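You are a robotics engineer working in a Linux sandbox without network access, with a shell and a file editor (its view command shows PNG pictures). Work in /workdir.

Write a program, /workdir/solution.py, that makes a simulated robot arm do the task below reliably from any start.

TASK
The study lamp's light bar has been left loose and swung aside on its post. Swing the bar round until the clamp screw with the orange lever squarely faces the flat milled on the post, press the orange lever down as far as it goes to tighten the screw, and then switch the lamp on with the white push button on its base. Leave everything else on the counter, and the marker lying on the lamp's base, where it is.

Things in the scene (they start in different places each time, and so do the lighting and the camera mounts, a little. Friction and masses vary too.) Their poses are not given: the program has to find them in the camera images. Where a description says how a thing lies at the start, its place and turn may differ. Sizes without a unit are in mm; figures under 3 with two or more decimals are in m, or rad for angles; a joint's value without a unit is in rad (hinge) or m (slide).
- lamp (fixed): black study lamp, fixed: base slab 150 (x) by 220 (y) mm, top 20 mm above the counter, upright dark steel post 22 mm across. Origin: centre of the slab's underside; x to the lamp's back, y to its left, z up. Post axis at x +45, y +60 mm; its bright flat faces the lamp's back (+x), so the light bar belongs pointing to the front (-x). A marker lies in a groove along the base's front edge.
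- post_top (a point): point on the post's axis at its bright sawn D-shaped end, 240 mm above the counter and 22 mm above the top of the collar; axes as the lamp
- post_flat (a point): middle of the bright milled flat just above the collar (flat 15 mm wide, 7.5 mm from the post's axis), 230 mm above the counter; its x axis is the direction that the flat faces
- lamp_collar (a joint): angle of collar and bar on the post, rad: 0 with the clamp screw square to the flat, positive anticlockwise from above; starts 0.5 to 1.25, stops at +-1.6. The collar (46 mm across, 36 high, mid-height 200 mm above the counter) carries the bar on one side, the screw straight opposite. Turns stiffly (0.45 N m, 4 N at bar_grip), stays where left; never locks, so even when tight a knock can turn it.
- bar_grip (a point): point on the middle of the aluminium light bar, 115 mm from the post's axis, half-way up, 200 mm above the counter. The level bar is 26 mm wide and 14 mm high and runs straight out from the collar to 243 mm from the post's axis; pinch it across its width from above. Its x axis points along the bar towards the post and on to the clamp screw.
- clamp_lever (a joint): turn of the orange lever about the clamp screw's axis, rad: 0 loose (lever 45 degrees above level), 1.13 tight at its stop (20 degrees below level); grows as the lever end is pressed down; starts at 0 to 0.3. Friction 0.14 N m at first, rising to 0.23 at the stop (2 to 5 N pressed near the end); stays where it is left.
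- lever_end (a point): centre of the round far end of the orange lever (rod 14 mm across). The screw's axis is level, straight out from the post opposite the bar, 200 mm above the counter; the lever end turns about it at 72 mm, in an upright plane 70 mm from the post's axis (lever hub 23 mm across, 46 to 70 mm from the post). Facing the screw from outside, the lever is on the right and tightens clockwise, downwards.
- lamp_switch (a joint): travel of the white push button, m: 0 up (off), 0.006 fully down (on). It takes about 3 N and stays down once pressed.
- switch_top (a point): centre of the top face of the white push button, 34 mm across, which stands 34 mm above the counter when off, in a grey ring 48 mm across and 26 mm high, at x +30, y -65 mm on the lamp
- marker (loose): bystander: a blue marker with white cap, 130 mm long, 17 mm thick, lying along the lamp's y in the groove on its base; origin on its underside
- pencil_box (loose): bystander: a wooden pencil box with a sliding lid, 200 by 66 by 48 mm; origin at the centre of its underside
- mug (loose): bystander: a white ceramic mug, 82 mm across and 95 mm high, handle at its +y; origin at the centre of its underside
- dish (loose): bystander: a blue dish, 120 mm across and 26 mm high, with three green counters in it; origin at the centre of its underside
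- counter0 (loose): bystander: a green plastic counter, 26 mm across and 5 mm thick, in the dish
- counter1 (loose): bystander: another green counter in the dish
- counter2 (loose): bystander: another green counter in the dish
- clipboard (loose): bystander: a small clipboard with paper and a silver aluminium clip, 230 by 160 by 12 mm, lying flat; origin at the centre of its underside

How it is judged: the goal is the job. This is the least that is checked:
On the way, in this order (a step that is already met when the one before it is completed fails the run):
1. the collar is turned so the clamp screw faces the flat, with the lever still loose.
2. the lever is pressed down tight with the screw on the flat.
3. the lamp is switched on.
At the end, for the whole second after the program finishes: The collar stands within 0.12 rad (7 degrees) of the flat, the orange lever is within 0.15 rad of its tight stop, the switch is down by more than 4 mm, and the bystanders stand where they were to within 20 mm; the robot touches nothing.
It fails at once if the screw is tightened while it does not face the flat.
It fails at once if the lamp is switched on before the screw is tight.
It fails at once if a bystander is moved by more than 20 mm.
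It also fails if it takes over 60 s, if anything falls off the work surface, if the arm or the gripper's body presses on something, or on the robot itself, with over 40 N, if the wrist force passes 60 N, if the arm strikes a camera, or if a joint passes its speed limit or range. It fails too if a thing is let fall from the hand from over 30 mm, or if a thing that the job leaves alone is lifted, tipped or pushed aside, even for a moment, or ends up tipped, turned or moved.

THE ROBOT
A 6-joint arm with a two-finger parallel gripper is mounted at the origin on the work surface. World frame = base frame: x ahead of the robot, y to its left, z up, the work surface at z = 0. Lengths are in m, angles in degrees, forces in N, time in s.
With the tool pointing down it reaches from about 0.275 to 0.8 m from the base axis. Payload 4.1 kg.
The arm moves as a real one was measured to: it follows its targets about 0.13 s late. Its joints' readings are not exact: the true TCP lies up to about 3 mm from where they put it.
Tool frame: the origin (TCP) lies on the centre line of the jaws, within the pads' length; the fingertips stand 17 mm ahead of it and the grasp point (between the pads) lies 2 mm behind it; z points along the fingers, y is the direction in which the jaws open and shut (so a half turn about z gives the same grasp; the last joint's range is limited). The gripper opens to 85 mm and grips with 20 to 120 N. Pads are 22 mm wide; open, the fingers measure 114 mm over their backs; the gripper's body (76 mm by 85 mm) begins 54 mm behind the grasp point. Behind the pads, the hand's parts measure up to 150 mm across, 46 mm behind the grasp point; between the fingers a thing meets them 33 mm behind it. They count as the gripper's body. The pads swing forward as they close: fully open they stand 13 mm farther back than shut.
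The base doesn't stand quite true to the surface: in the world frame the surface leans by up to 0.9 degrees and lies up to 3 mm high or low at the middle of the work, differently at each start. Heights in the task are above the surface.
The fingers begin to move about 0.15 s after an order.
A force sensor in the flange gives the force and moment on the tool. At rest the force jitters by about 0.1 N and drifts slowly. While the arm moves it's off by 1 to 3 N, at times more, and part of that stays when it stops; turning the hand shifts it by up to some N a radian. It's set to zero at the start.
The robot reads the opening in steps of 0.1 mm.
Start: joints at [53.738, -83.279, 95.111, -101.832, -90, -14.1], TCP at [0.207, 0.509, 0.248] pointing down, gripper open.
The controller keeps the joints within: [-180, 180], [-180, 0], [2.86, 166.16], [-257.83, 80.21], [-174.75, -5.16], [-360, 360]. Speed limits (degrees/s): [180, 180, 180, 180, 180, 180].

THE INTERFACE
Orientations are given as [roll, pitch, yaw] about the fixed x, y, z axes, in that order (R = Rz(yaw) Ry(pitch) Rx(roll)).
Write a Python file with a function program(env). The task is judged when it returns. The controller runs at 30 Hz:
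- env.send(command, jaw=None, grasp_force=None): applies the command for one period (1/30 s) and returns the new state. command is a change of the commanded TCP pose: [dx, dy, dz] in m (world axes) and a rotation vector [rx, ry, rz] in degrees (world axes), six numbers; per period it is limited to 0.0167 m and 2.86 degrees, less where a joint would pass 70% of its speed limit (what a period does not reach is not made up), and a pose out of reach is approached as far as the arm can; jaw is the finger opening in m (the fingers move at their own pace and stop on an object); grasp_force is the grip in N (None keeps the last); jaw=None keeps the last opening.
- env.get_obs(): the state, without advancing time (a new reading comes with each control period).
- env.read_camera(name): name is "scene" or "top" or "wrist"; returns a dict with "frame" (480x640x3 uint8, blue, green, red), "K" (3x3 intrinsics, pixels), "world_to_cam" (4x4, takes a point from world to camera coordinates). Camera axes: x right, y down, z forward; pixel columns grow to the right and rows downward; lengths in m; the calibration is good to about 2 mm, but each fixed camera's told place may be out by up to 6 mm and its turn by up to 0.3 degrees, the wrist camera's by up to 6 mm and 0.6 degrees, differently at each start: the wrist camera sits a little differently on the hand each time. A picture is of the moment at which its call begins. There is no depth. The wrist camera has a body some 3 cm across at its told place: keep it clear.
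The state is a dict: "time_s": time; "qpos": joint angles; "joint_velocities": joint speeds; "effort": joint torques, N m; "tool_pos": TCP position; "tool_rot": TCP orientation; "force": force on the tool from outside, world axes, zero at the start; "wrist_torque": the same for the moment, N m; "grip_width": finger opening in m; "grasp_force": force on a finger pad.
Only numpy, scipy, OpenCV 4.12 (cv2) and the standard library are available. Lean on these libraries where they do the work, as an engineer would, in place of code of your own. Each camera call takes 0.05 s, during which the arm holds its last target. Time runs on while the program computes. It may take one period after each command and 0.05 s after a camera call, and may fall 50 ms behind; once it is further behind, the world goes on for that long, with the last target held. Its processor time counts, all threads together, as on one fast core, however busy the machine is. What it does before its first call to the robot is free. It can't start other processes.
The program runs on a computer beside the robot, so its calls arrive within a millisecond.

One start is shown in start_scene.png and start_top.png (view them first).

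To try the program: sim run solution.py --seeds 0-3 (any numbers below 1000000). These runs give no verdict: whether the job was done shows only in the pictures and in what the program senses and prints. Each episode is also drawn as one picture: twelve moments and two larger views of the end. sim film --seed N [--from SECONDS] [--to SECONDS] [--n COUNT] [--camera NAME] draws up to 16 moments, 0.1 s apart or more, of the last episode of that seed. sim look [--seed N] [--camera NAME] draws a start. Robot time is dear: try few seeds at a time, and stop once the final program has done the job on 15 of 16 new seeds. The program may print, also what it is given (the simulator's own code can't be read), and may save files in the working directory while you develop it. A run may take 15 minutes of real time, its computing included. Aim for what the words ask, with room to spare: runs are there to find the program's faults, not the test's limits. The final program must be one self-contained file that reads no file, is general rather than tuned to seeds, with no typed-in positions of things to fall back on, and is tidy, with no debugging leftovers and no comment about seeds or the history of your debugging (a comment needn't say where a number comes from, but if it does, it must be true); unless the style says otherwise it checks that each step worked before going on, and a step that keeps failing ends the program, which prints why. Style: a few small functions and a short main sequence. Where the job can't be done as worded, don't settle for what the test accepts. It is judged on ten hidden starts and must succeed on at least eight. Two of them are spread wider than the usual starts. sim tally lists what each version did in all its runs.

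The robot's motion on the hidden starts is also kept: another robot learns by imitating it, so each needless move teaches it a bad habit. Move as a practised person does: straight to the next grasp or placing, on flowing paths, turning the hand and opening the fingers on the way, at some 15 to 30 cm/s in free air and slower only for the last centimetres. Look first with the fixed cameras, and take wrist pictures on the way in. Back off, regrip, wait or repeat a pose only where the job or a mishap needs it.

View /workdir/start_scene.png

View /workdir/start_top.png

```bash
cd /workdir; ls -la; sim --help; sim run --help; sim look --help; nproc; python3 -c "import cv2,scipy,numpy;print(cv2.__version__,scipy.__version__,numpy.__version__)"
```

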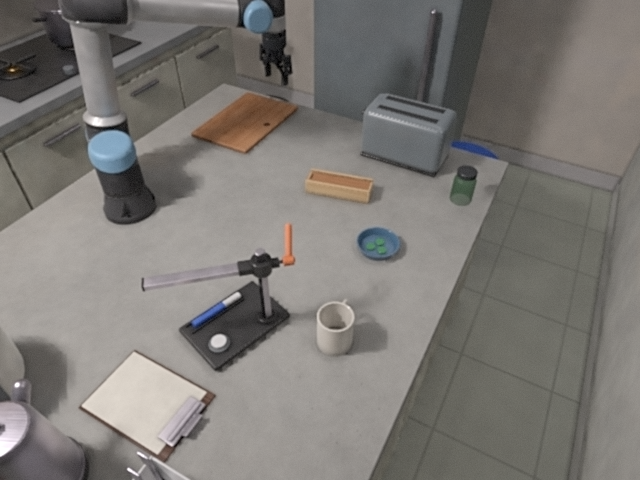

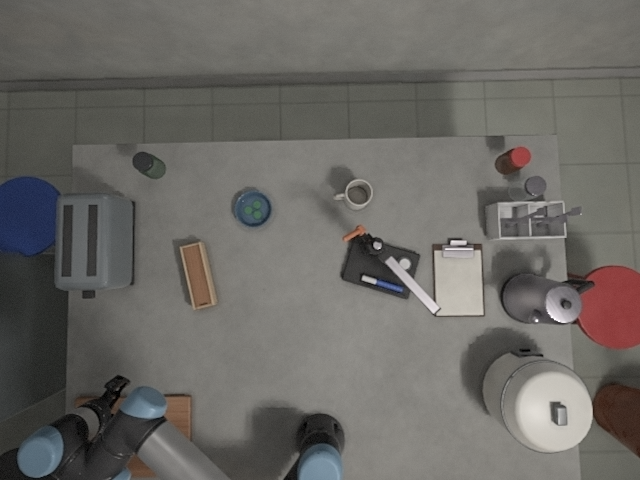

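```text
total 760
drwxr-xr-x  3 agent agent   4096 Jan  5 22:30 .
drwxr-xr-x 23 root  root    4096 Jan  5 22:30 ..
drwxr-xr-x  2 agent agent   4096 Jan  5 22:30 pics
-rw-r--r--  1 agent agent 393977 Jan  1  1970 start_scene.png
-rw-r--r--  1 agent agent 365976 Jan  1  1970 start_top.png
usage: sim [-h] {run,look,film,tally} ...

positional arguments:
  {run,look,film,tally}

options:
  -h, --help            show this help message and exit
usage: sim run [-h] [--seeds SEEDS] [--film] program

positional arguments:
  program

options:
  -h, --help     show this help message and exit
  --seeds SEEDS
  --film
usage: sim look [-h] [--seed SEED] [--camera CAMERA]

options:
  -h, --help       show this help message and exit
  --seed SEED
  --camera CAMERA
4
4.12.0 1.16.1 2.3.5
```

```bash
cd /workdir; mkdir -p data; cat > grab.py <<'E'
import numpy as np, pickle, time, os
def program(env):
    d={n:env.read_camera(n) for n in ("scene","top","wrist")}
    d['obs']=env.get_obs()
    key="%08x"%(int(d['top']['frame'].astype(np.int64).sum()))
    pickle.dump(d,open('data/%s.pkl'%key,'wb'))
    print('KEY',key)
    np.set_printoptions(precision=4,suppress=True)
    for n in ("scene","top","wrist"): print(n,d[n]['K'].ravel(),np.linalg.inv(d[n]['world_to_cam'])[:3])
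    print(d['obs'])
E
time sim run grab.py --seeds 0-1; sim look --seed 2 --camera wrist; ls pics data; sim tally
```

```text
seed 0: ran (1.45 s)
  peaks (forces smoothed over 0.04 s; joint_speed as a share of its limit): {'wrist_N': 0.01, 'joint_speed': 0.0}
  printed:
    KEY 05d5fc9e
    scene [490.0381   0.     325.7723   0.     490.0381 234.2344   0.       0.
       1.    ] [[ 0.8956  0.3137 -0.3154  0.998 ]
     [ 0.4448 -0.6261  0.6404 -0.7363]
     [ 0.0034 -0.7138 -0.7003  0.9692]]
    top [406.1657   0.     313.9792   0.     406.1657 229.1795   0.       0.
       1.    ] [[-0.0073 -0.9957  0.0918  0.5407]
     [-1.      0.0079  0.0056 -0.0159]
     [-0.0063 -0.0918 -0.9958  1.2997]]
    wrist [503.8182   0.     315.7069   0.     503.8182 242.0417   0.       0.
       1.    ] [[ 0.926  -0.3572 -0.1222  0.26  ]
     [-0.3775 -0.8771 -0.2969  0.5779]
     [-0.0011  0.3211 -0.947   0.373 ]]
    {'time_s': 0.15, 'qpos': array([  53.7375,  -83.2794,   95.1108, -101.8322,  -90.0002,  -14.1003]), 'joint_velocities': array([-0.0422,  0.0041,  0.0405,  0.0872, -0.0721,  0.0414]), 'effort': array([ -0.0428, -28.2602, -22.6466,  -2.5057,  -0.0063,  -0.0025]), 'tool_pos': array([0.2075, 0.5094, 0.2483]), 'tool_rot': array([179.9996,  -0.0008,  67.8377]), 'force': array([-0.0385,  0.1359, -0.1354]), 'wrist_torque': array([ 0.0012, -0.0052,  0.0021]), 'grasp_force': 0.0, 'grip_width': 0.085396}
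seed 1: ran (1.45 s)
  peaks (forces smoothed over 0.04 s; joint_speed as a share of its limit): {'wrist_N': 0.02, 'joint_speed': 0.0}
  printed:
    KEY 05bf3b19
    scene [490.0381   0.     325.7723   0.     490.0381 234.2344   0.       0.
       1.    ] [[ 0.8985  0.2929 -0.3269  1.0121]
     [ 0.4389 -0.6077  0.6619 -0.7489]
     [-0.0048 -0.7382 -0.6746  0.9303]]
    top [406.1657   0.     313.9792   0.     406.1657 229.1795   0.       0.
       1.    ] [[-0.0201 -0.9958  0.0893  0.5392]
     [-0.9998  0.0202 -0.0001  0.0066]
     [-0.0017 -0.0893 -0.996   1.3194]]
    wrist [503.8182   0.     315.7069   0.     503.8182 242.0417   0.       0.
       1.    ] [[ 0.926  -0.3572 -0.1222  0.26  ]
     [-0.3775 -0.8771 -0.2969  0.5779]
     [-0.0011  0.3211 -0.947   0.373 ]]
    {'time_s': 0.15, 'qpos': array([  53.7375,  -83.2794,   95.1108, -101.8316,  -90.0002,  -14.1003]), 'joint_velocities': array([-0.0677,  0.1658, -0.0696,  0.0121, -0.0897, -0.1256]), 'effort': array([ -0.4105, -27.693 , -22.7294,  -2.5355,  -0.0133,  -0.0002]), 'tool_pos': array([0.2075, 0.5094, 0.2483]), 'tool_rot': array([179.9997,  -0.0002,  67.8377]), 'force': array([ 0.1372, -0.0291, -0.0011]), 'wrist_torque': array([ 0.0059, -0.0023,  0.0054]), 'grasp_force': 0.0, 'grip_width': 0.085396}
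2 run
picture: /workdir/pics/look_1.png
data:
05bf3b19.pkl
05d5fc9e.pkl

pics:
look_1.png
version 1, grab.py: 2 runs, on seeds 0-1; peak wrist force 0 N, highest fall 0 mm, largest shift of a thing to be left alone 0 mm
The program as it stands hasn't run.

real	0m5.997s
user	0m0.028s
sys	0m0.020s
```

```bash
cd /workdir; sim run grab.py --seeds 0-15 | grep -E "seed|KEY" | grep -v peaks | paste - - | awk '{gsub(":","",$2); print $2,$NF}' | while read s k; do mv data/$k.pkl data/s$s.pkl; done; ls data
cat > mont.py <<'E'
import pickle,cv2,numpy as np
for cam in ('top','scene'):
    ims=[pickle.load(open(f'data/s{i}.pkl','rb'))[cam]['frame'] for i in range(16)]
    if cam=='top': ims=[i[100:400,130:530] for i in ims]
    else: ims=[i[130:430,60:460] for i in ims]
    cv2.imwrite(f'm_{cam}.png',np.vstack([np.hstack(ims[r*4:r*4+4]) for r in range(4)]))
E
python3 mont.py
```

View /workdir/m_top.png

View /workdir/m_scene.png

View /workdir/pics/look_1.png

```text
s0.pkl
s1.pkl
s10.pkl
s11.pkl
s12.pkl
s13.pkl
s14.pkl
s15.pkl
s2.pkl
s3.pkl
s4.pkl
s5.pkl
s6.pkl
s7.pkl
s8.pkl
s9.pkl
```

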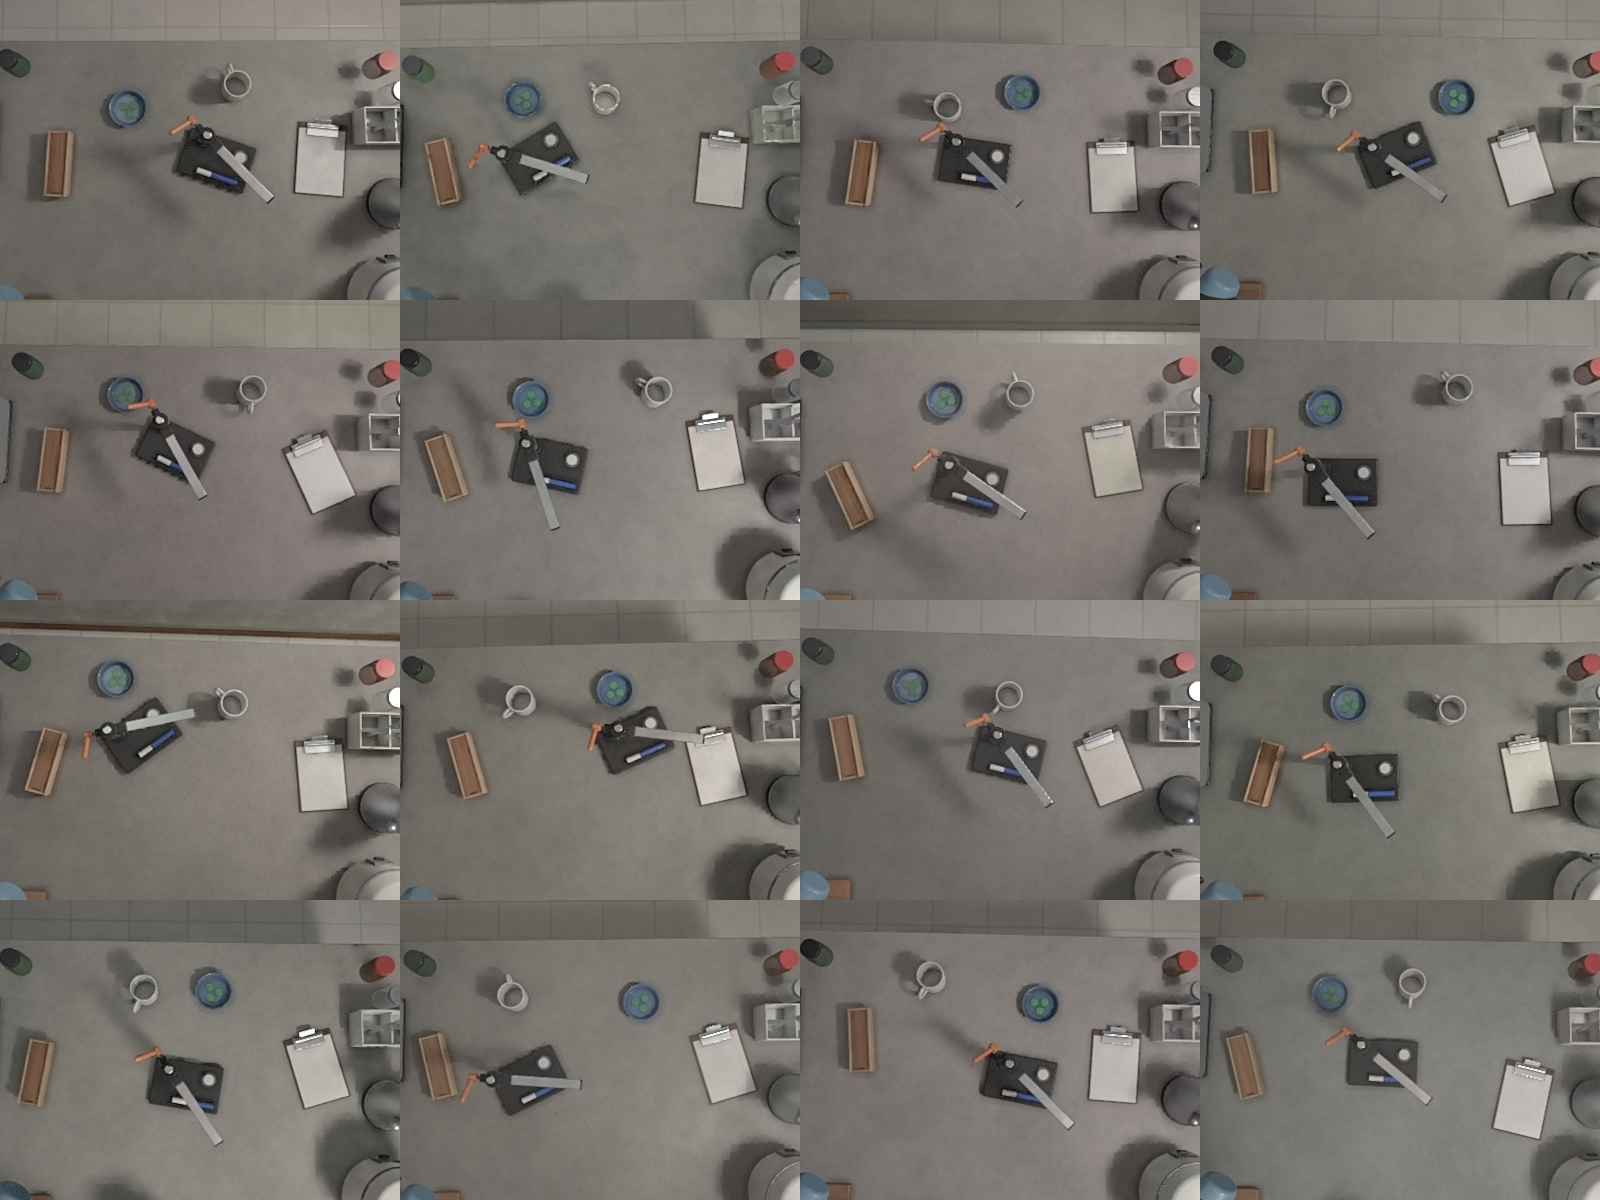

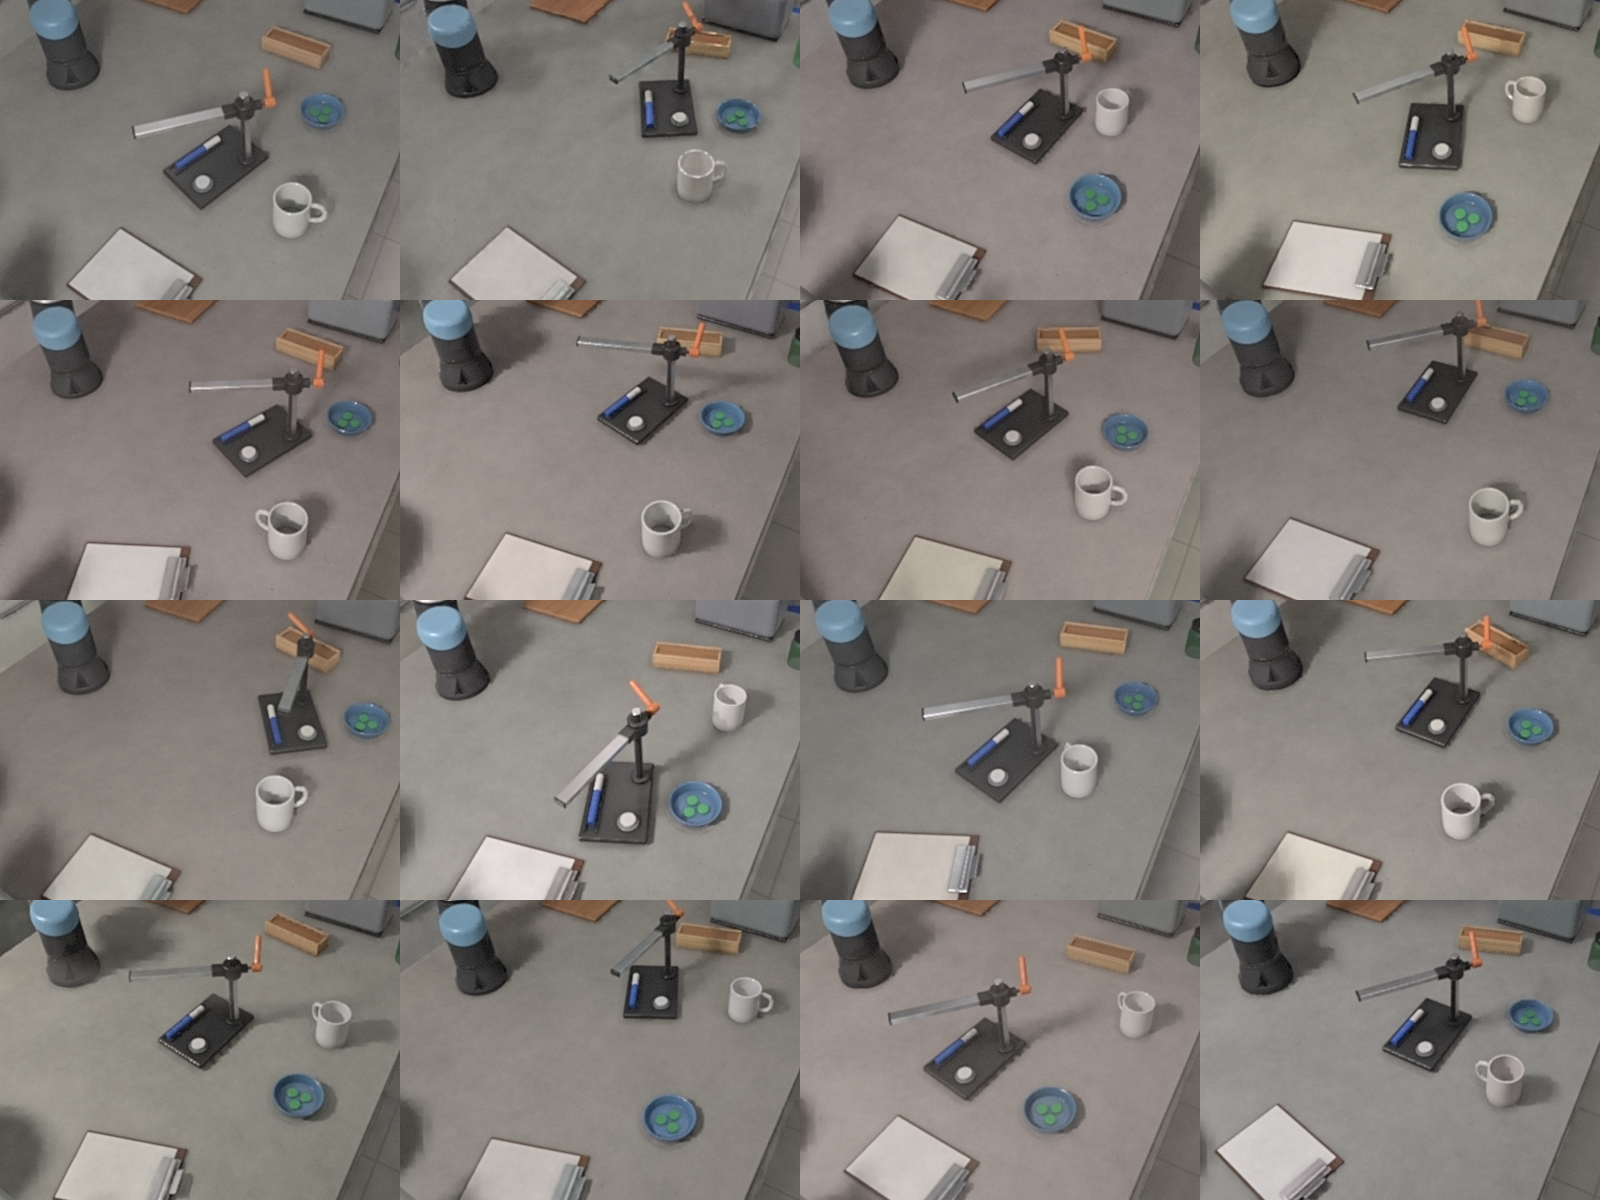

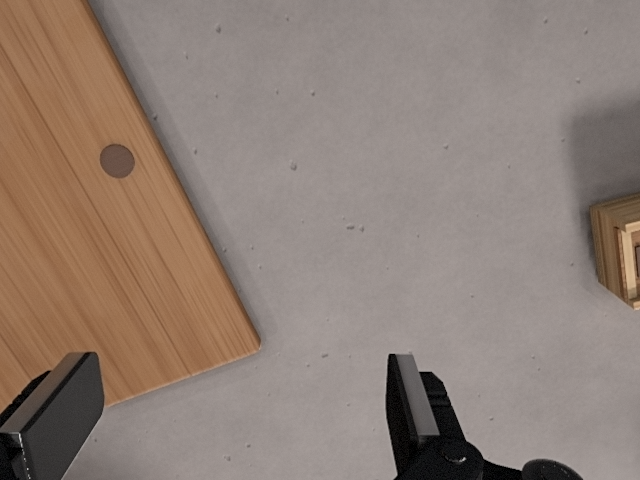

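```bash
cd /workdir; cat > z.py <<'E'
import pickle,cv2,numpy as np
from scipy.spatial.transform import Rotation as R
L=lambda i,c:pickle.load(open(f'data/s{i}.pkl','rb'))[c]['frame']
a=[L(0,'top')[200:320,280:420],L(0,'scene')[190:340,180:355],L(7,'top')[215:345,170:320],L(2,'scene')[140:295,210:385]]
a=[cv2.resize(x,(770,660),interpolation=cv2.INTER_CUBIC) for x in a]
cv2.imwrite('z.png',np.vstack([np.hstack(a[:2]),np.hstack(a[2:])]))
d=pickle.load(open('data/s0.pkl','rb'));o=d['obs']
T=np.eye(4);T[:3,:3]=R.from_euler('xyz',o['tool_rot'],degrees=True).as_matrix();T[:3,3]=o['tool_pos']
np.set_printoptions(precision=4,suppress=True)
print(np.linalg.inv(T)@np.linalg.inv(d['wrist']['world_to_cam']))
E
python3 z.py
```

View /workdir/z.png

```text
[[-0.0003 -0.947  -0.3211  0.0833]
 [ 1.      0.0001 -0.0012  0.0228]
 [ 0.0011 -0.3211  0.947  -0.1247]
 [ 0.      0.      0.      1.    ]]
```

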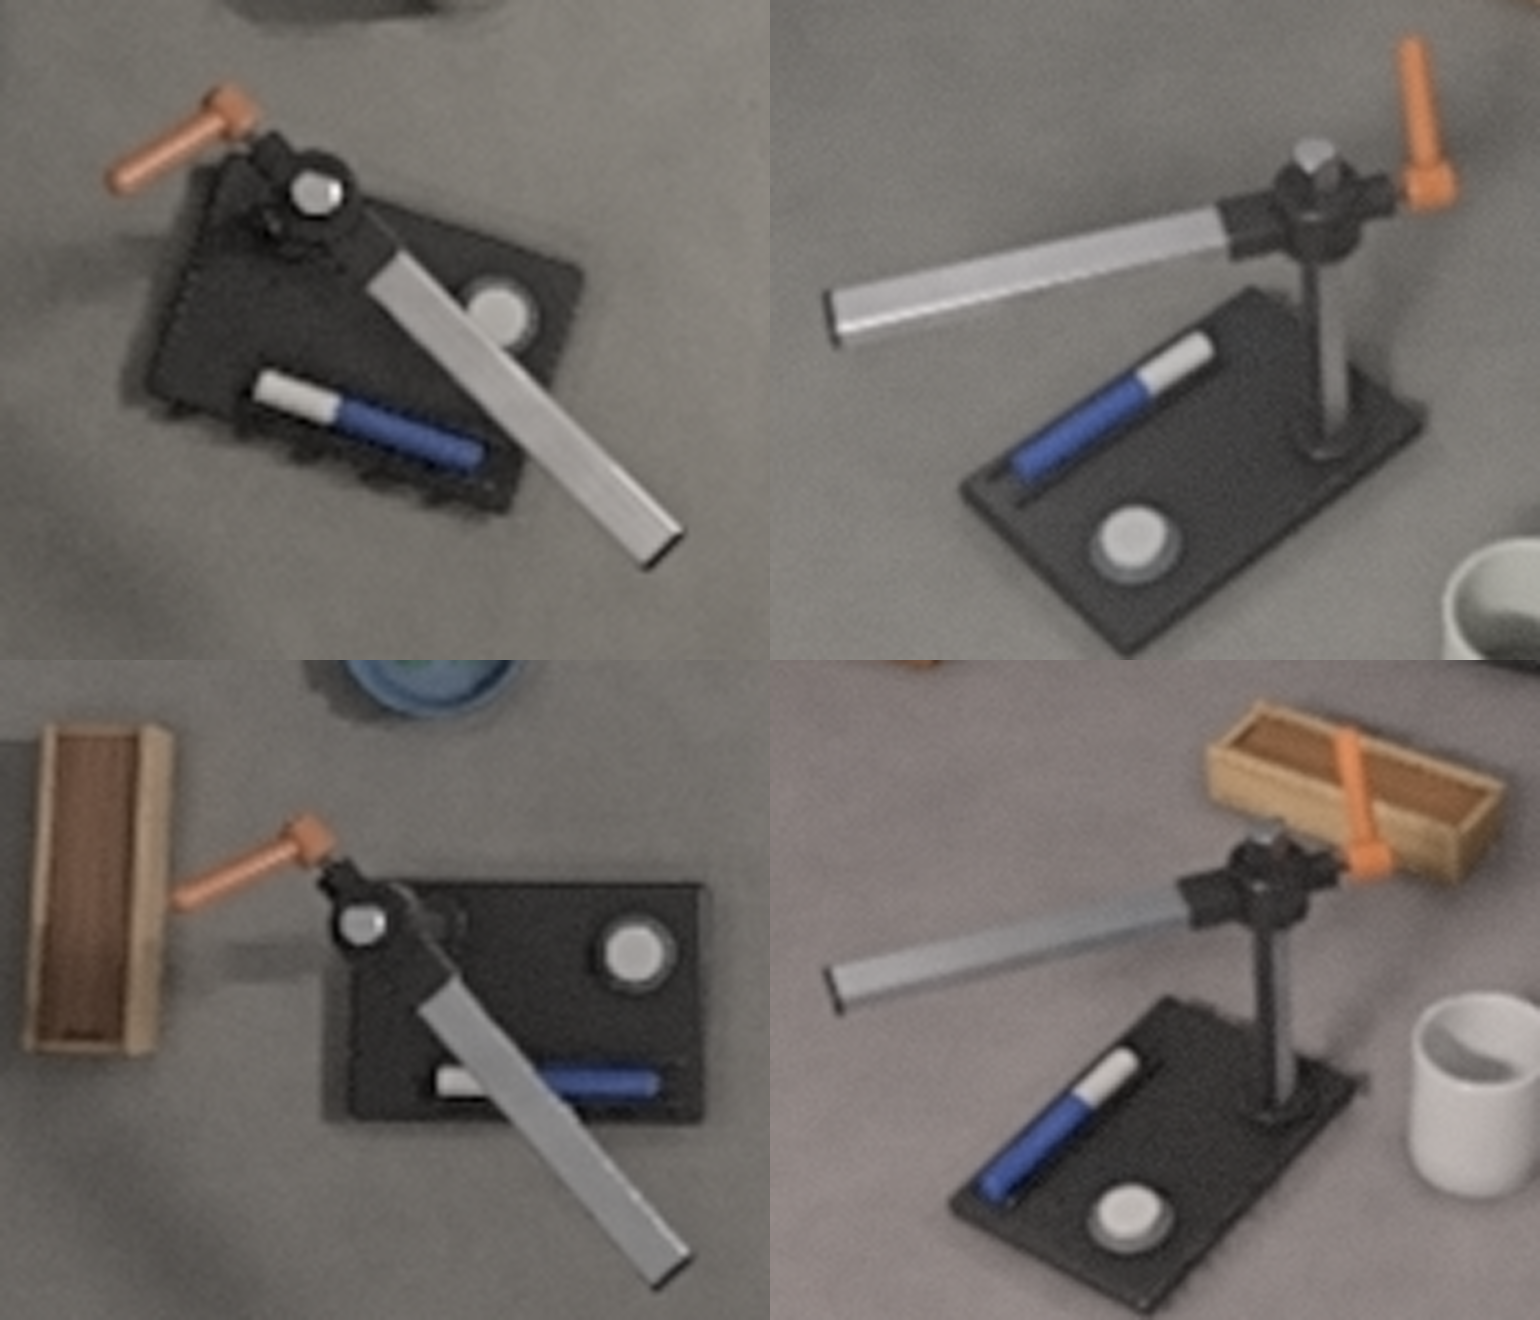

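```bash
cd /workdir; cat > z.py <<'E'
import pickle,cv2,numpy as np
from scipy.spatial.transform import Rotation as R
out=[];o2=[]
for i in range(16):
    d=pickle.load(open(f'data/s{i}.pkl','rb'));o=d['obs'];c=d['wrist']
    Rt=R.from_euler('xyz',o['tool_rot'],degrees=True)
    im=c['frame'].copy()
    for s in (-1,1):
        P=np.array([[.011,s*.0497,.004],[.011,s*.0427,.004],[-.011,s*.0427,.004],[-.011,s*.0427,-.02]])
        P=Rt.apply(P)+o['tool_pos'];q=(P@c['world_to_cam'][:3,:3].T+c['world_to_cam'][:3,3])@c['K'].T;q=q[:,:2]/q[:,2:]
        cv2.polylines(im,[np.int32(q.round())],False,(0,255,0),1)
    out.append(im[300:,20:460])
    f=d['scene']['frame'].astype(np.float32)+8
    og=np.log(f[...,2]/f[...,1])
    o2.append(cv2.cvtColor(np.clip((f[...,2]-f[...,1])*2.5,0,255).astype(np.uint8)[100:280,100:540],cv2.COLOR_GRAY2BGR))
m=lambda a:np.vstack([np.hstack(a[r*4:r*4+4]) for r in range(4)])
cv2.imwrite('z.png',np.vstack([m(out),m(o2)]))
E
python3 z.py
```

View /workdir/z.png

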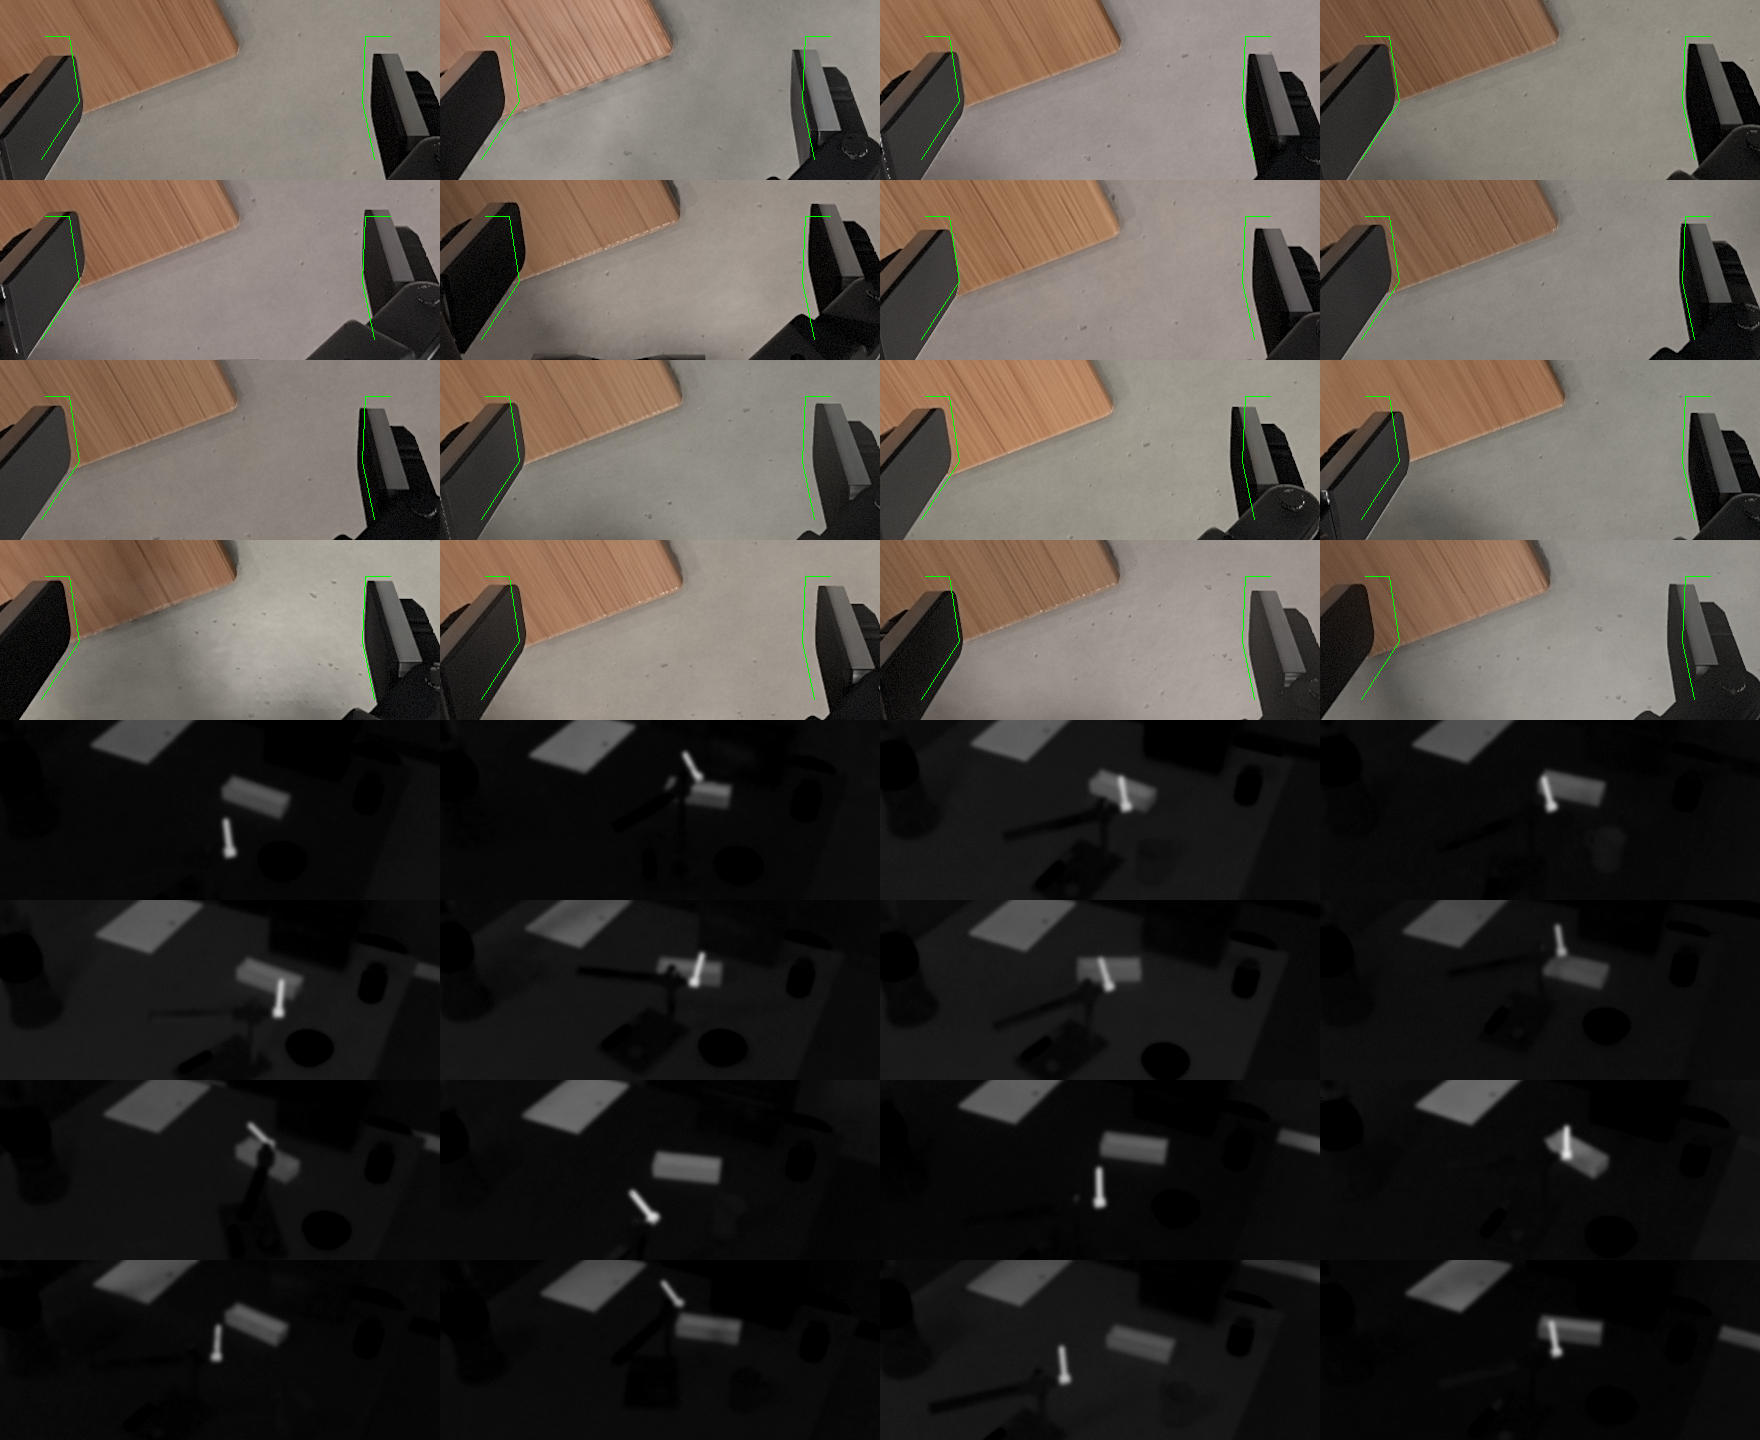

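```bash
cd /workdir; cat > solution.py <<'E'
"""Swing the study lamp's bar to the front, tighten its clamp lever and switch it on.

The lamp is located by fitting the outlines of a simple model to the camera pictures.
Lengths are in m and angles in rad. A hand pose is [x, y, z, yaw], fingers pointing down.
"""
from collections import namedtuple
from itertools import product

import cv2
import numpy as np
from scipy.interpolate import BSpline, interp1d
from scipy.optimize import approx_fprime

PERIOD = 1 / 30
TRAVEL_SPEED, SWING_SPEED, PRESS_SPEED, CREEP_SPEED = 0.28, 0.11, 0.06, 0.012
ACCELERATION = 0.7
TIP = np.array([0, 0, 0.017])          # from the shut fingertips to the TCP

COLLAR_CENTRE = np.array([0.045, 0.060, 0.200])
BUTTON_TOP = np.array([0.030, -0.065, 0.034])
BUTTON_TRAVEL = 0.006
BAR_GRIP, BAR_WIDTH = np.array([-0.115, 0, 0]), 0.026
LEVER_RISE, LEVER_STOP = np.pi / 4, 1.13
LEVER_ROOT, LEVER_END = np.array([0.058, 0, 0]), np.array([0.070, 0.072, 0])

# The estimate: lamp position, tilt and yaw, its two joints, then each camera's mounting error.
YAW, COLLAR, LEVER = 5, 6, 7
MOUNT = {"top": slice(8, 14), "scene": slice(14, 20), "wrist": slice(20, 26)}
SPREAD = np.array([0.05, 0.05, 0.002, 0.007, 0.007, 0.3, 0.3, 0.3] + ([0.003] * 3 + [0.004] * 3) * 3)


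class StepFailed(Exception):
    """A step's check found that it has not worked."""


# ---------------------------------------------------------------- model

def box(x, y, z):
    return np.array(list(product(x, y, z)))


def cylinder(start, end, radius):
    across = np.linalg.svd([np.subtract(end, start)])[2][1:]
    turn = np.linspace(0, 2 * np.pi, 20, endpoint=False)
    ring = radius * np.c_[np.cos(turn), np.sin(turn)] @ across
    return np.vstack([ring + start, ring + end])


# Convex parts; seen from above, later ones hide earlier ones. One without a shade only hides.
Part = namedtuple("Part", "frame shade corners")
SLAB = Part("base", "dark", box((-0.075, 0.075), (-0.11, 0.11), (0, 0.02)))
LAMP = [
    SLAB,
    Part("base", "bright", cylinder(BUTTON_TOP - (0, 0, 0.006), BUTTON_TOP, 0.017)),
    Part("collar", None, cylinder((0, 0, -0.18), (0, 0, 0), 0.014)),
    Part("collar", "dark", cylinder((0, 0, -0.018), (0, 0, 0.018), 0.023)),
    Part("collar", "metal", box((-0.243, -0.04), (-0.013, 0.013), (-0.007, 0.007))),
    Part("collar", None, box((-0.055, 0.044), (-0.015, 0.015), (-0.01, 0.01))),
    Part("collar", None, cylinder((0, 0, 0.018), (0, 0, 0.04), 0.011)),
    Part("collar", "bright", cylinder((0, 0, 0.0395), (0, 0, 0.04), 0.0105)),
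    Part("lever", "orange", cylinder(LEVER_ROOT, LEVER_END + (0.001, 0.005, 0), 0.007)),
    Part("lever", "orange", cylinder((0.046, 0, 0), (0.07, 0, 0), 0.0115)),
]
OPEN_PADS = [Part("hand", "dark", box((-0.011, 0.011), (side * 0.0427, side * 0.05), (-0.03, 0.004)))
             for side in (-1, 1)]


def rigid(shift=(0, 0, 0), turn=(0, 0, 0)):
    matrix = np.eye(4)
    matrix[:3, :3] = cv2.Rodrigues(np.array(turn, float))[0]
    matrix[:3, 3] = shift
    return matrix


def apply(matrix, points):
    return points @ matrix[:3, :3].T + matrix[:3, 3]


def lamp_frames(state, collar=None, lever=None):
    """World poses of the lamp's links; a joint that is not given stands as estimated."""
    collar = state[COLLAR] if collar is None else collar
    lever = state[LEVER] if lever is None else lever
    base = rigid(state[:3], (*state[3:5], 0)) @ rigid(turn=(0, 0, state[YAW]))
    ring = base @ rigid(COLLAR_CENTRE, (0, 0, collar))
    return {"base": base, "collar": ring, "lever": ring @ rigid(turn=(LEVER_RISE - lever, 0, 0))}


# ---------------------------------------------------------------- seeing

class View:
    """One camera picture, as a log-brightness image and an orangeness image."""

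    def __init__(self, env, name):
        obs, shot = env.get_obs(), env.read_camera(name)
        self.name, self.K, self.told = name, np.array(shot["K"]), np.array(shot["world_to_cam"])
        self.hand = rigid(obs["tool_pos"], (0, 0, np.radians(obs["tool_rot"][2]))) @ rigid(turn=(np.pi, 0, 0))
        _, green, red = cv2.split(cv2.GaussianBlur(shot["frame"].astype(np.float32), (5, 5), 0.8))
        self.light, self.orange = cv2.log(green + 40), (red - green) / 60

    def project(self, state, points):
        """Pixels of world points."""
        mount = state[MOUNT[self.name]]
        rays = apply(rigid(mount[:3], mount[3:]) @ self.told, points) @ self.K.T
        return rays[..., :2] / np.maximum(rays[..., 2:], 0.02)


def sample(image, pixels):
    return cv2.remap(image, pixels.astype(np.float32), None, cv2.INTER_LINEAR, borderMode=cv2.BORDER_REPLICATE)


def outline(view, state, parts):
    """Visible outline points: a function from a state to their pixels, their outward normals, their shades."""
    def pixels_of(state, pieces):
        frames = dict(lamp_frames(state), hand=view.hand)
        return view.project(state, np.vstack([apply(frames[frame], points) for frame, points in pieces]))

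    hidden = np.ones(view.light.shape, np.uint8)
    finger_row = 310 if view.name == "wrist" and parts is not OPEN_PADS else -8
    hidden[8:finger_row, 8:-8] = 0
    pieces, normals, shades = [], [], []
    for part in reversed(parts):
        pixels = pixels_of(state, [(part.frame, part.corners)])
        hull = cv2.convexHull(pixels.astype(np.float32), returnPoints=False).ravel()
        loop = np.r_[hull, hull[0]]
        sides = np.diff(pixels[loop], axis=0)
        along = np.r_[0, np.cumsum(np.linalg.norm(np.diff(part.corners[loop], axis=0), axis=1))]
        stations = np.arange(0.002, along[-1], 0.005)
        points = interp1d(along, part.corners[loop], axis=0)(stations)
        outward = sides[np.searchsorted(along, stations) - 1][:, ::-1] * (1, -1)
        if part.shade:
            seen = sample(hidden, pixels_of(state, [(part.frame, points)])[None])[0] == 0
            pieces.append((part.frame, points[seen]))
            normals.append(outward[seen] / np.linalg.norm(outward[seen], axis=1, keepdims=True))
            shades += [part.shade] * seen.sum()
        cv2.fillConvexPoly(hidden, np.int32(pixels[hull].round()), 1)
    return lambda state: pixels_of(state, pieces), np.vstack(normals), np.array(shades)


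def find_edges(view, pixels, normals, shades, reach):
    """Offset along each normal to the strongest edge that suits the shade, and whether there is one."""
    offsets = np.arange(-reach - 1, reach + 1.1, 0.25)
    lines = pixels[:, None] + offsets[:, None] * normals[:, None]
    light, orange = (line[:, 8:] - line[:, :-8] for line in (sample(view.light, lines), sample(view.orange, lines)))
    shades = shades[:, None]
    contrast = np.select([shades == "dark", shades == "bright", shades == "orange"],
                         [light, -light, -orange], abs(light))
    misses = offsets[4:-4][contrast.argmax(axis=1)]
    return misses, (contrast.max(axis=1) > 0.08) & (abs(misses) < reach)


class Lamp:
    """The estimate of the lamp, refined picture by picture with an iterated Kalman filter."""

    def __init__(self, env):
        self.env = env
        self.state, self.cov = np.zeros(len(SPREAD)), np.diag(SPREAD ** 2)

    def fit(self, view, parts=LAMP):
        prior, prior_info = self.state, np.linalg.inv(self.cov)
        scale = 3 if view.name == "wrist" else 1
        for reach in scale * np.array([8, 4, 2]):
            pixels_of, normals, shades = outline(view, self.state, parts)
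            if len(shades) < 10:
                return
            misses, found = find_edges(view, pixels_of(self.state), normals, shades, reach)
            slope = approx_fprime(self.state, lambda state: (pixels_of(state) * normals).sum(axis=1), 1e-6)
            step = np.zeros(len(prior))
            for softness in reach * np.array([1, 0.5, 0.3, 0.25, 0.25]):
                weight = found / (1 + ((misses - slope @ step) / softness) ** 2) / (2 * scale) ** 2
                self.cov = np.linalg.inv(prior_info + slope.T * weight @ slope)
                step = self.cov @ (slope.T @ (weight * misses) + prior_info @ (prior - self.state))
            self.state = self.state + step

    def look(self, name):
        self.fit(View(self.env, name))

    def assume(self, joint, angle):
        """Take a joint to be near this angle, and forget what was measured of it before."""
        self.state[joint] = angle
        self.cov[joint, :] = self.cov[:, joint] = 0
        self.cov[joint, joint] = SPREAD[joint] ** 2

    def measured(self, joint):
        if self.cov[joint, joint] > 0.1 ** 2:
            raise StepFailed("the bar or the lever is not seen where it should be")
        return self.state[joint]

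    def hand_pose(self, frame, point, collar=None):
        """Pose with the TCP at a point of a link and the jaws opening along the link's y."""
        link = lamp_frames(self.state, collar)[frame]
        return np.r_[apply(link, np.array(point)), np.arctan2(link[1, 0], link[0, 0])]


def search_slab(views, state):
    """Rough x, y and yaw (up to a half turn) of the dark slab, on a map of the plane of its top."""
    cell, half = 0.005, 32
    grid = np.moveaxis(np.mgrid[0.05:1:cell, -0.65:0.65:cell, 0.02:0.03], 0, -1)[:, :, 0]
    plan = sum(sample(view.light, view.project(state, grid)) for view in views)
    plan = np.minimum(plan, np.median(plan))
    matches = []
    for yaw in np.radians(np.arange(-90, 90, 5)):
        template = np.zeros((2 * half + 1, 2 * half + 1), np.float32)
        corners = apply(rigid(turn=(0, 0, yaw)), SLAB.corners)[:, 1::-1] / cell + half
        cv2.fillConvexPoly(template, cv2.convexHull(np.int32(corners.round())), -1)
        _, score, _, (column, row) = cv2.minMaxLoc(cv2.matchTemplate(plan, template, cv2.TM_CCOEFF_NORMED))
        matches.append((score, *grid[row + half, column + half, :2], yaw))
    if max(matches)[0] < 0.5:
        raise StepFailed("the lamp's base is not in sight")
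    return max(matches)[1:]


def search_lever(views, state, yaws, collars, levers):
    """Among these lamp yaws and joint angles, those that put the lever on the most orange."""
    choices = list(product(yaws, collars, levers))
    rod = np.linspace(LEVER_ROOT, LEVER_END, 8)
    rods = np.array([apply(lamp_frames(np.r_[state[:YAW], choice])["lever"], rod) for choice in choices])
    scores = np.mean([sample(view.orange, view.project(state, rods)) for view in views], axis=(0, 2))
    if scores.max() < 0.6:
        raise StepFailed("the orange lever is not in sight")
    return choices[scores.argmax()]


def find_lamp(env):
    lamp = Lamp(env)
    views = [View(env, "top"), View(env, "scene")]
    lamp.state[[0, 1, YAW]] = search_slab(views, lamp.state)
    for view in views:
        lamp.fit(view, [SLAB])
    lamp.state[[YAW, COLLAR, LEVER]] = search_lever(
        views, lamp.state, lamp.state[YAW] + [0, np.pi], np.arange(-1.6, 1.61, 0.04), np.arange(0, 0.5, 0.15))
    for view in views:
        lamp.fit(view)
    lamp.fit(View(env, "wrist"), OPEN_PADS)
    return lamp
E
cat > off.py <<'E'
import pickle,cv2,numpy as np,time,sys
cv2.setNumThreads(1)
import solution as S
np.set_printoptions(precision=3,suppress=True,linewidth=200)
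class Env:
    def __init__(s,d): s.d=d
    def get_obs(s): return s.d['obs']
    def read_camera(s,n): return s.d[n]
def draw(frame,v,state,parts,crop=True):
    f,n,sh=S.outline(v,state,parts);p=f(state)
    m,found=S.find_edges(v,p,n,sh,6 if v.name=='wrist' else 2)
    if crop: c=(p.min(0)+p.max(0))/2;k=2.6
    else: c=np.array([320,240]);k=0.69
    M=np.array([[k,0,220-k*c[0]],[0,k,220-k*c[1]]])
    im=cv2.warpAffine(frame,M,(440,440),flags=cv2.INTER_CUBIC)
    for q,ok in zip(p@M[:,:2].T+M[:,2],found): cv2.circle(im,tuple(np.int32(q.round()).tolist()),1,(0,255,0) if ok else (0,0,255),-1)
    return im
if __name__=='__main__':
  out=[]
  for i in range(16):
    d=pickle.load(open(f'data/s{i}.pkl','rb'));e=Env(d)
    t=time.perf_counter();l=S.find_lamp(e);t=time.perf_counter()-t
    print(i,'%.2f'%t,l.state[:8],(l.state[8:]*1000).round(1))
    for n in('top','scene'): out.append(draw(d[n]['frame'],S.View(e,n),l.state,S.LAMP))
  print(np.sqrt(np.diag(l.cov))*1000)
  for k in (0,1): cv2.imwrite(f'z{k}.png',np.vstack([np.hstack(out[k*16+r*4:k*16+r*4+4]) for r in range(4)]))
E
OMP_NUM_THREADS=1 python3 off.py
```

View /workdir/z0.png

View /workdir/z1.png

```text
0 0.34 [ 0.553 -0.104 -0.     0.004  0.001 -0.344  1.136  0.143] [ 2.  -2.3 -0.5  4.5  1.6 -1.3 -1.1 -0.9  3.1  1.  -1.6  1.4  2.1  2.1 -1.2 -0.6  0.4 -0.5]
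1 0.24 [ 0.565  0.158 -0.002 -0.001  0.001  0.531  0.624  0.296] [ 1.3 -0.1  1.   0.7  1.5 -0.   0.4  1.1  2.7 -4.1  0.   1.  -3.4  1.5 -0.5 -0.4 -1.   0.2]
2 0.20 [ 0.549  0.026 -0.001  0.003 -0.002 -0.147  0.976  0.333] [ 2.  -1.8  1.5  3.7  2.9 -0.1 -0.9 -0.7  3.   0.4 -1.1 -0.4  1.   2.2  0.8 -0.5  0.4 -0.2]
3 0.20 [ 0.555 -0.02  -0.     0.001 -0.006  0.406  0.58   0.471] [ 0.5  0.3 -0.2 -0.1  1.1  0.5  0.5 -0.1  0.4 -0.1  1.6 -1.4  0.5 -0.8 -2.2  0.  -0.1 -0. ]
4 0.21 [ 0.595  0.049  0.     0.003  0.006 -0.434  0.968 -0.022] [ 2.  -1.  -1.5  1.3  3.  -0.1  0.1 -0.6  2.4  1.8 -0.4  1.   0.2 -1.4  0.6  0.4  0.1  0. ]
5 0.19 [ 0.537  0.104 -0.     0.003 -0.006 -0.23   0.554  0.088] [ 0.5 -0.3  0.1  0.6 -0.3  0.6 -0.1  0.   0.8 -1.2  0.6 -1.5  0.8 -3.3 -1.2  0.7  0.2  0.1]
6 0.21 [ 0.487  0.042 -0.     0.001  0.004 -0.259  1.254  0.076] [ 2.2 -1.2  0.1  0.5  3.9 -0.8 -0.1 -1.2  2.4  1.7  0.7  0.2  1.9  0.1 -2.3 -0.2  0.3 -0.2]
7 0.20 [ 0.481  0.153 -0.002 -0.001  0.001  0.028  0.742  0.29 ] [ 2.4 -0.6  2.3  1.6  3.7 -0.6  0.1 -1.   2.5 -0.1  0.2  1.  -1.2 -0.  -1.3 -0.1 -0.4  0.2]
8 0.21 [ 0.632  0.122 -0.001  0.001  0.002  0.649  1.162  0.157] [ 1.2  0.5  0.2  0.2  1.3 -1.   1.   1.2  2.3 -2.7  1.4  2.3 -1.8  0.6 -0.6 -0.2 -0.5  0.2]
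9 0.19 [ 0.621 -0.156 -0.001  0.005  0.005  0.396  1.046  0.266] [ 1.6 -2.5 -1.1  3.7  2.6  0.4 -1.4  0.3  3.8  0.7 -2.7 -0.5  2.4 -0.4 -1.  -0.   0.6 -0.1]
10 0.20 [ 0.546 -0.086 -0.001  0.004  0.007 -0.214  0.908 -0.151] [ 2.5 -0.5 -0.8  0.3  3.2 -1.1  0.6  0.3  3.7 -0.2  1.4  1.9 -2.9  1.7  1.6 -0.3 -0.6  0.2]
11 0.20 [ 0.497  0.083 -0.002  0.003 -0.004  0.024  0.625  0.399] [ 0.7 -0.4  1.2  0.6  0.5  0.9 -0.2  1.1  2.4 -3.8  0.5 -2.   1.9  1.9  2.  -0.3  0.7 -0.2]
Traceback (most recent call last):
  File "/workdir/off.py", line 22, in <module>
    t=time.perf_counter();l=S.find_lamp(e);t=time.perf_counter()-t
                            ~~~~~~~~~~~^^^
  File "/workdir/solution.py", line 229, in find_lamp
    lamp.state[[YAW, COLLAR, LEVER]] = search_lever(
                                       ~~~~~~~~~~~~^
  File "/workdir/solution.py", line 219, in search_lever
    raise StepFailed("the orange lever is not in sight")
solution.StepFailed: the orange lever is not in sight
```

```text
The path /workdir/z0.png does not exist. Please provide a valid path.
```

```text
The path /workdir/z1.png does not exist. Please provide a valid path.
```

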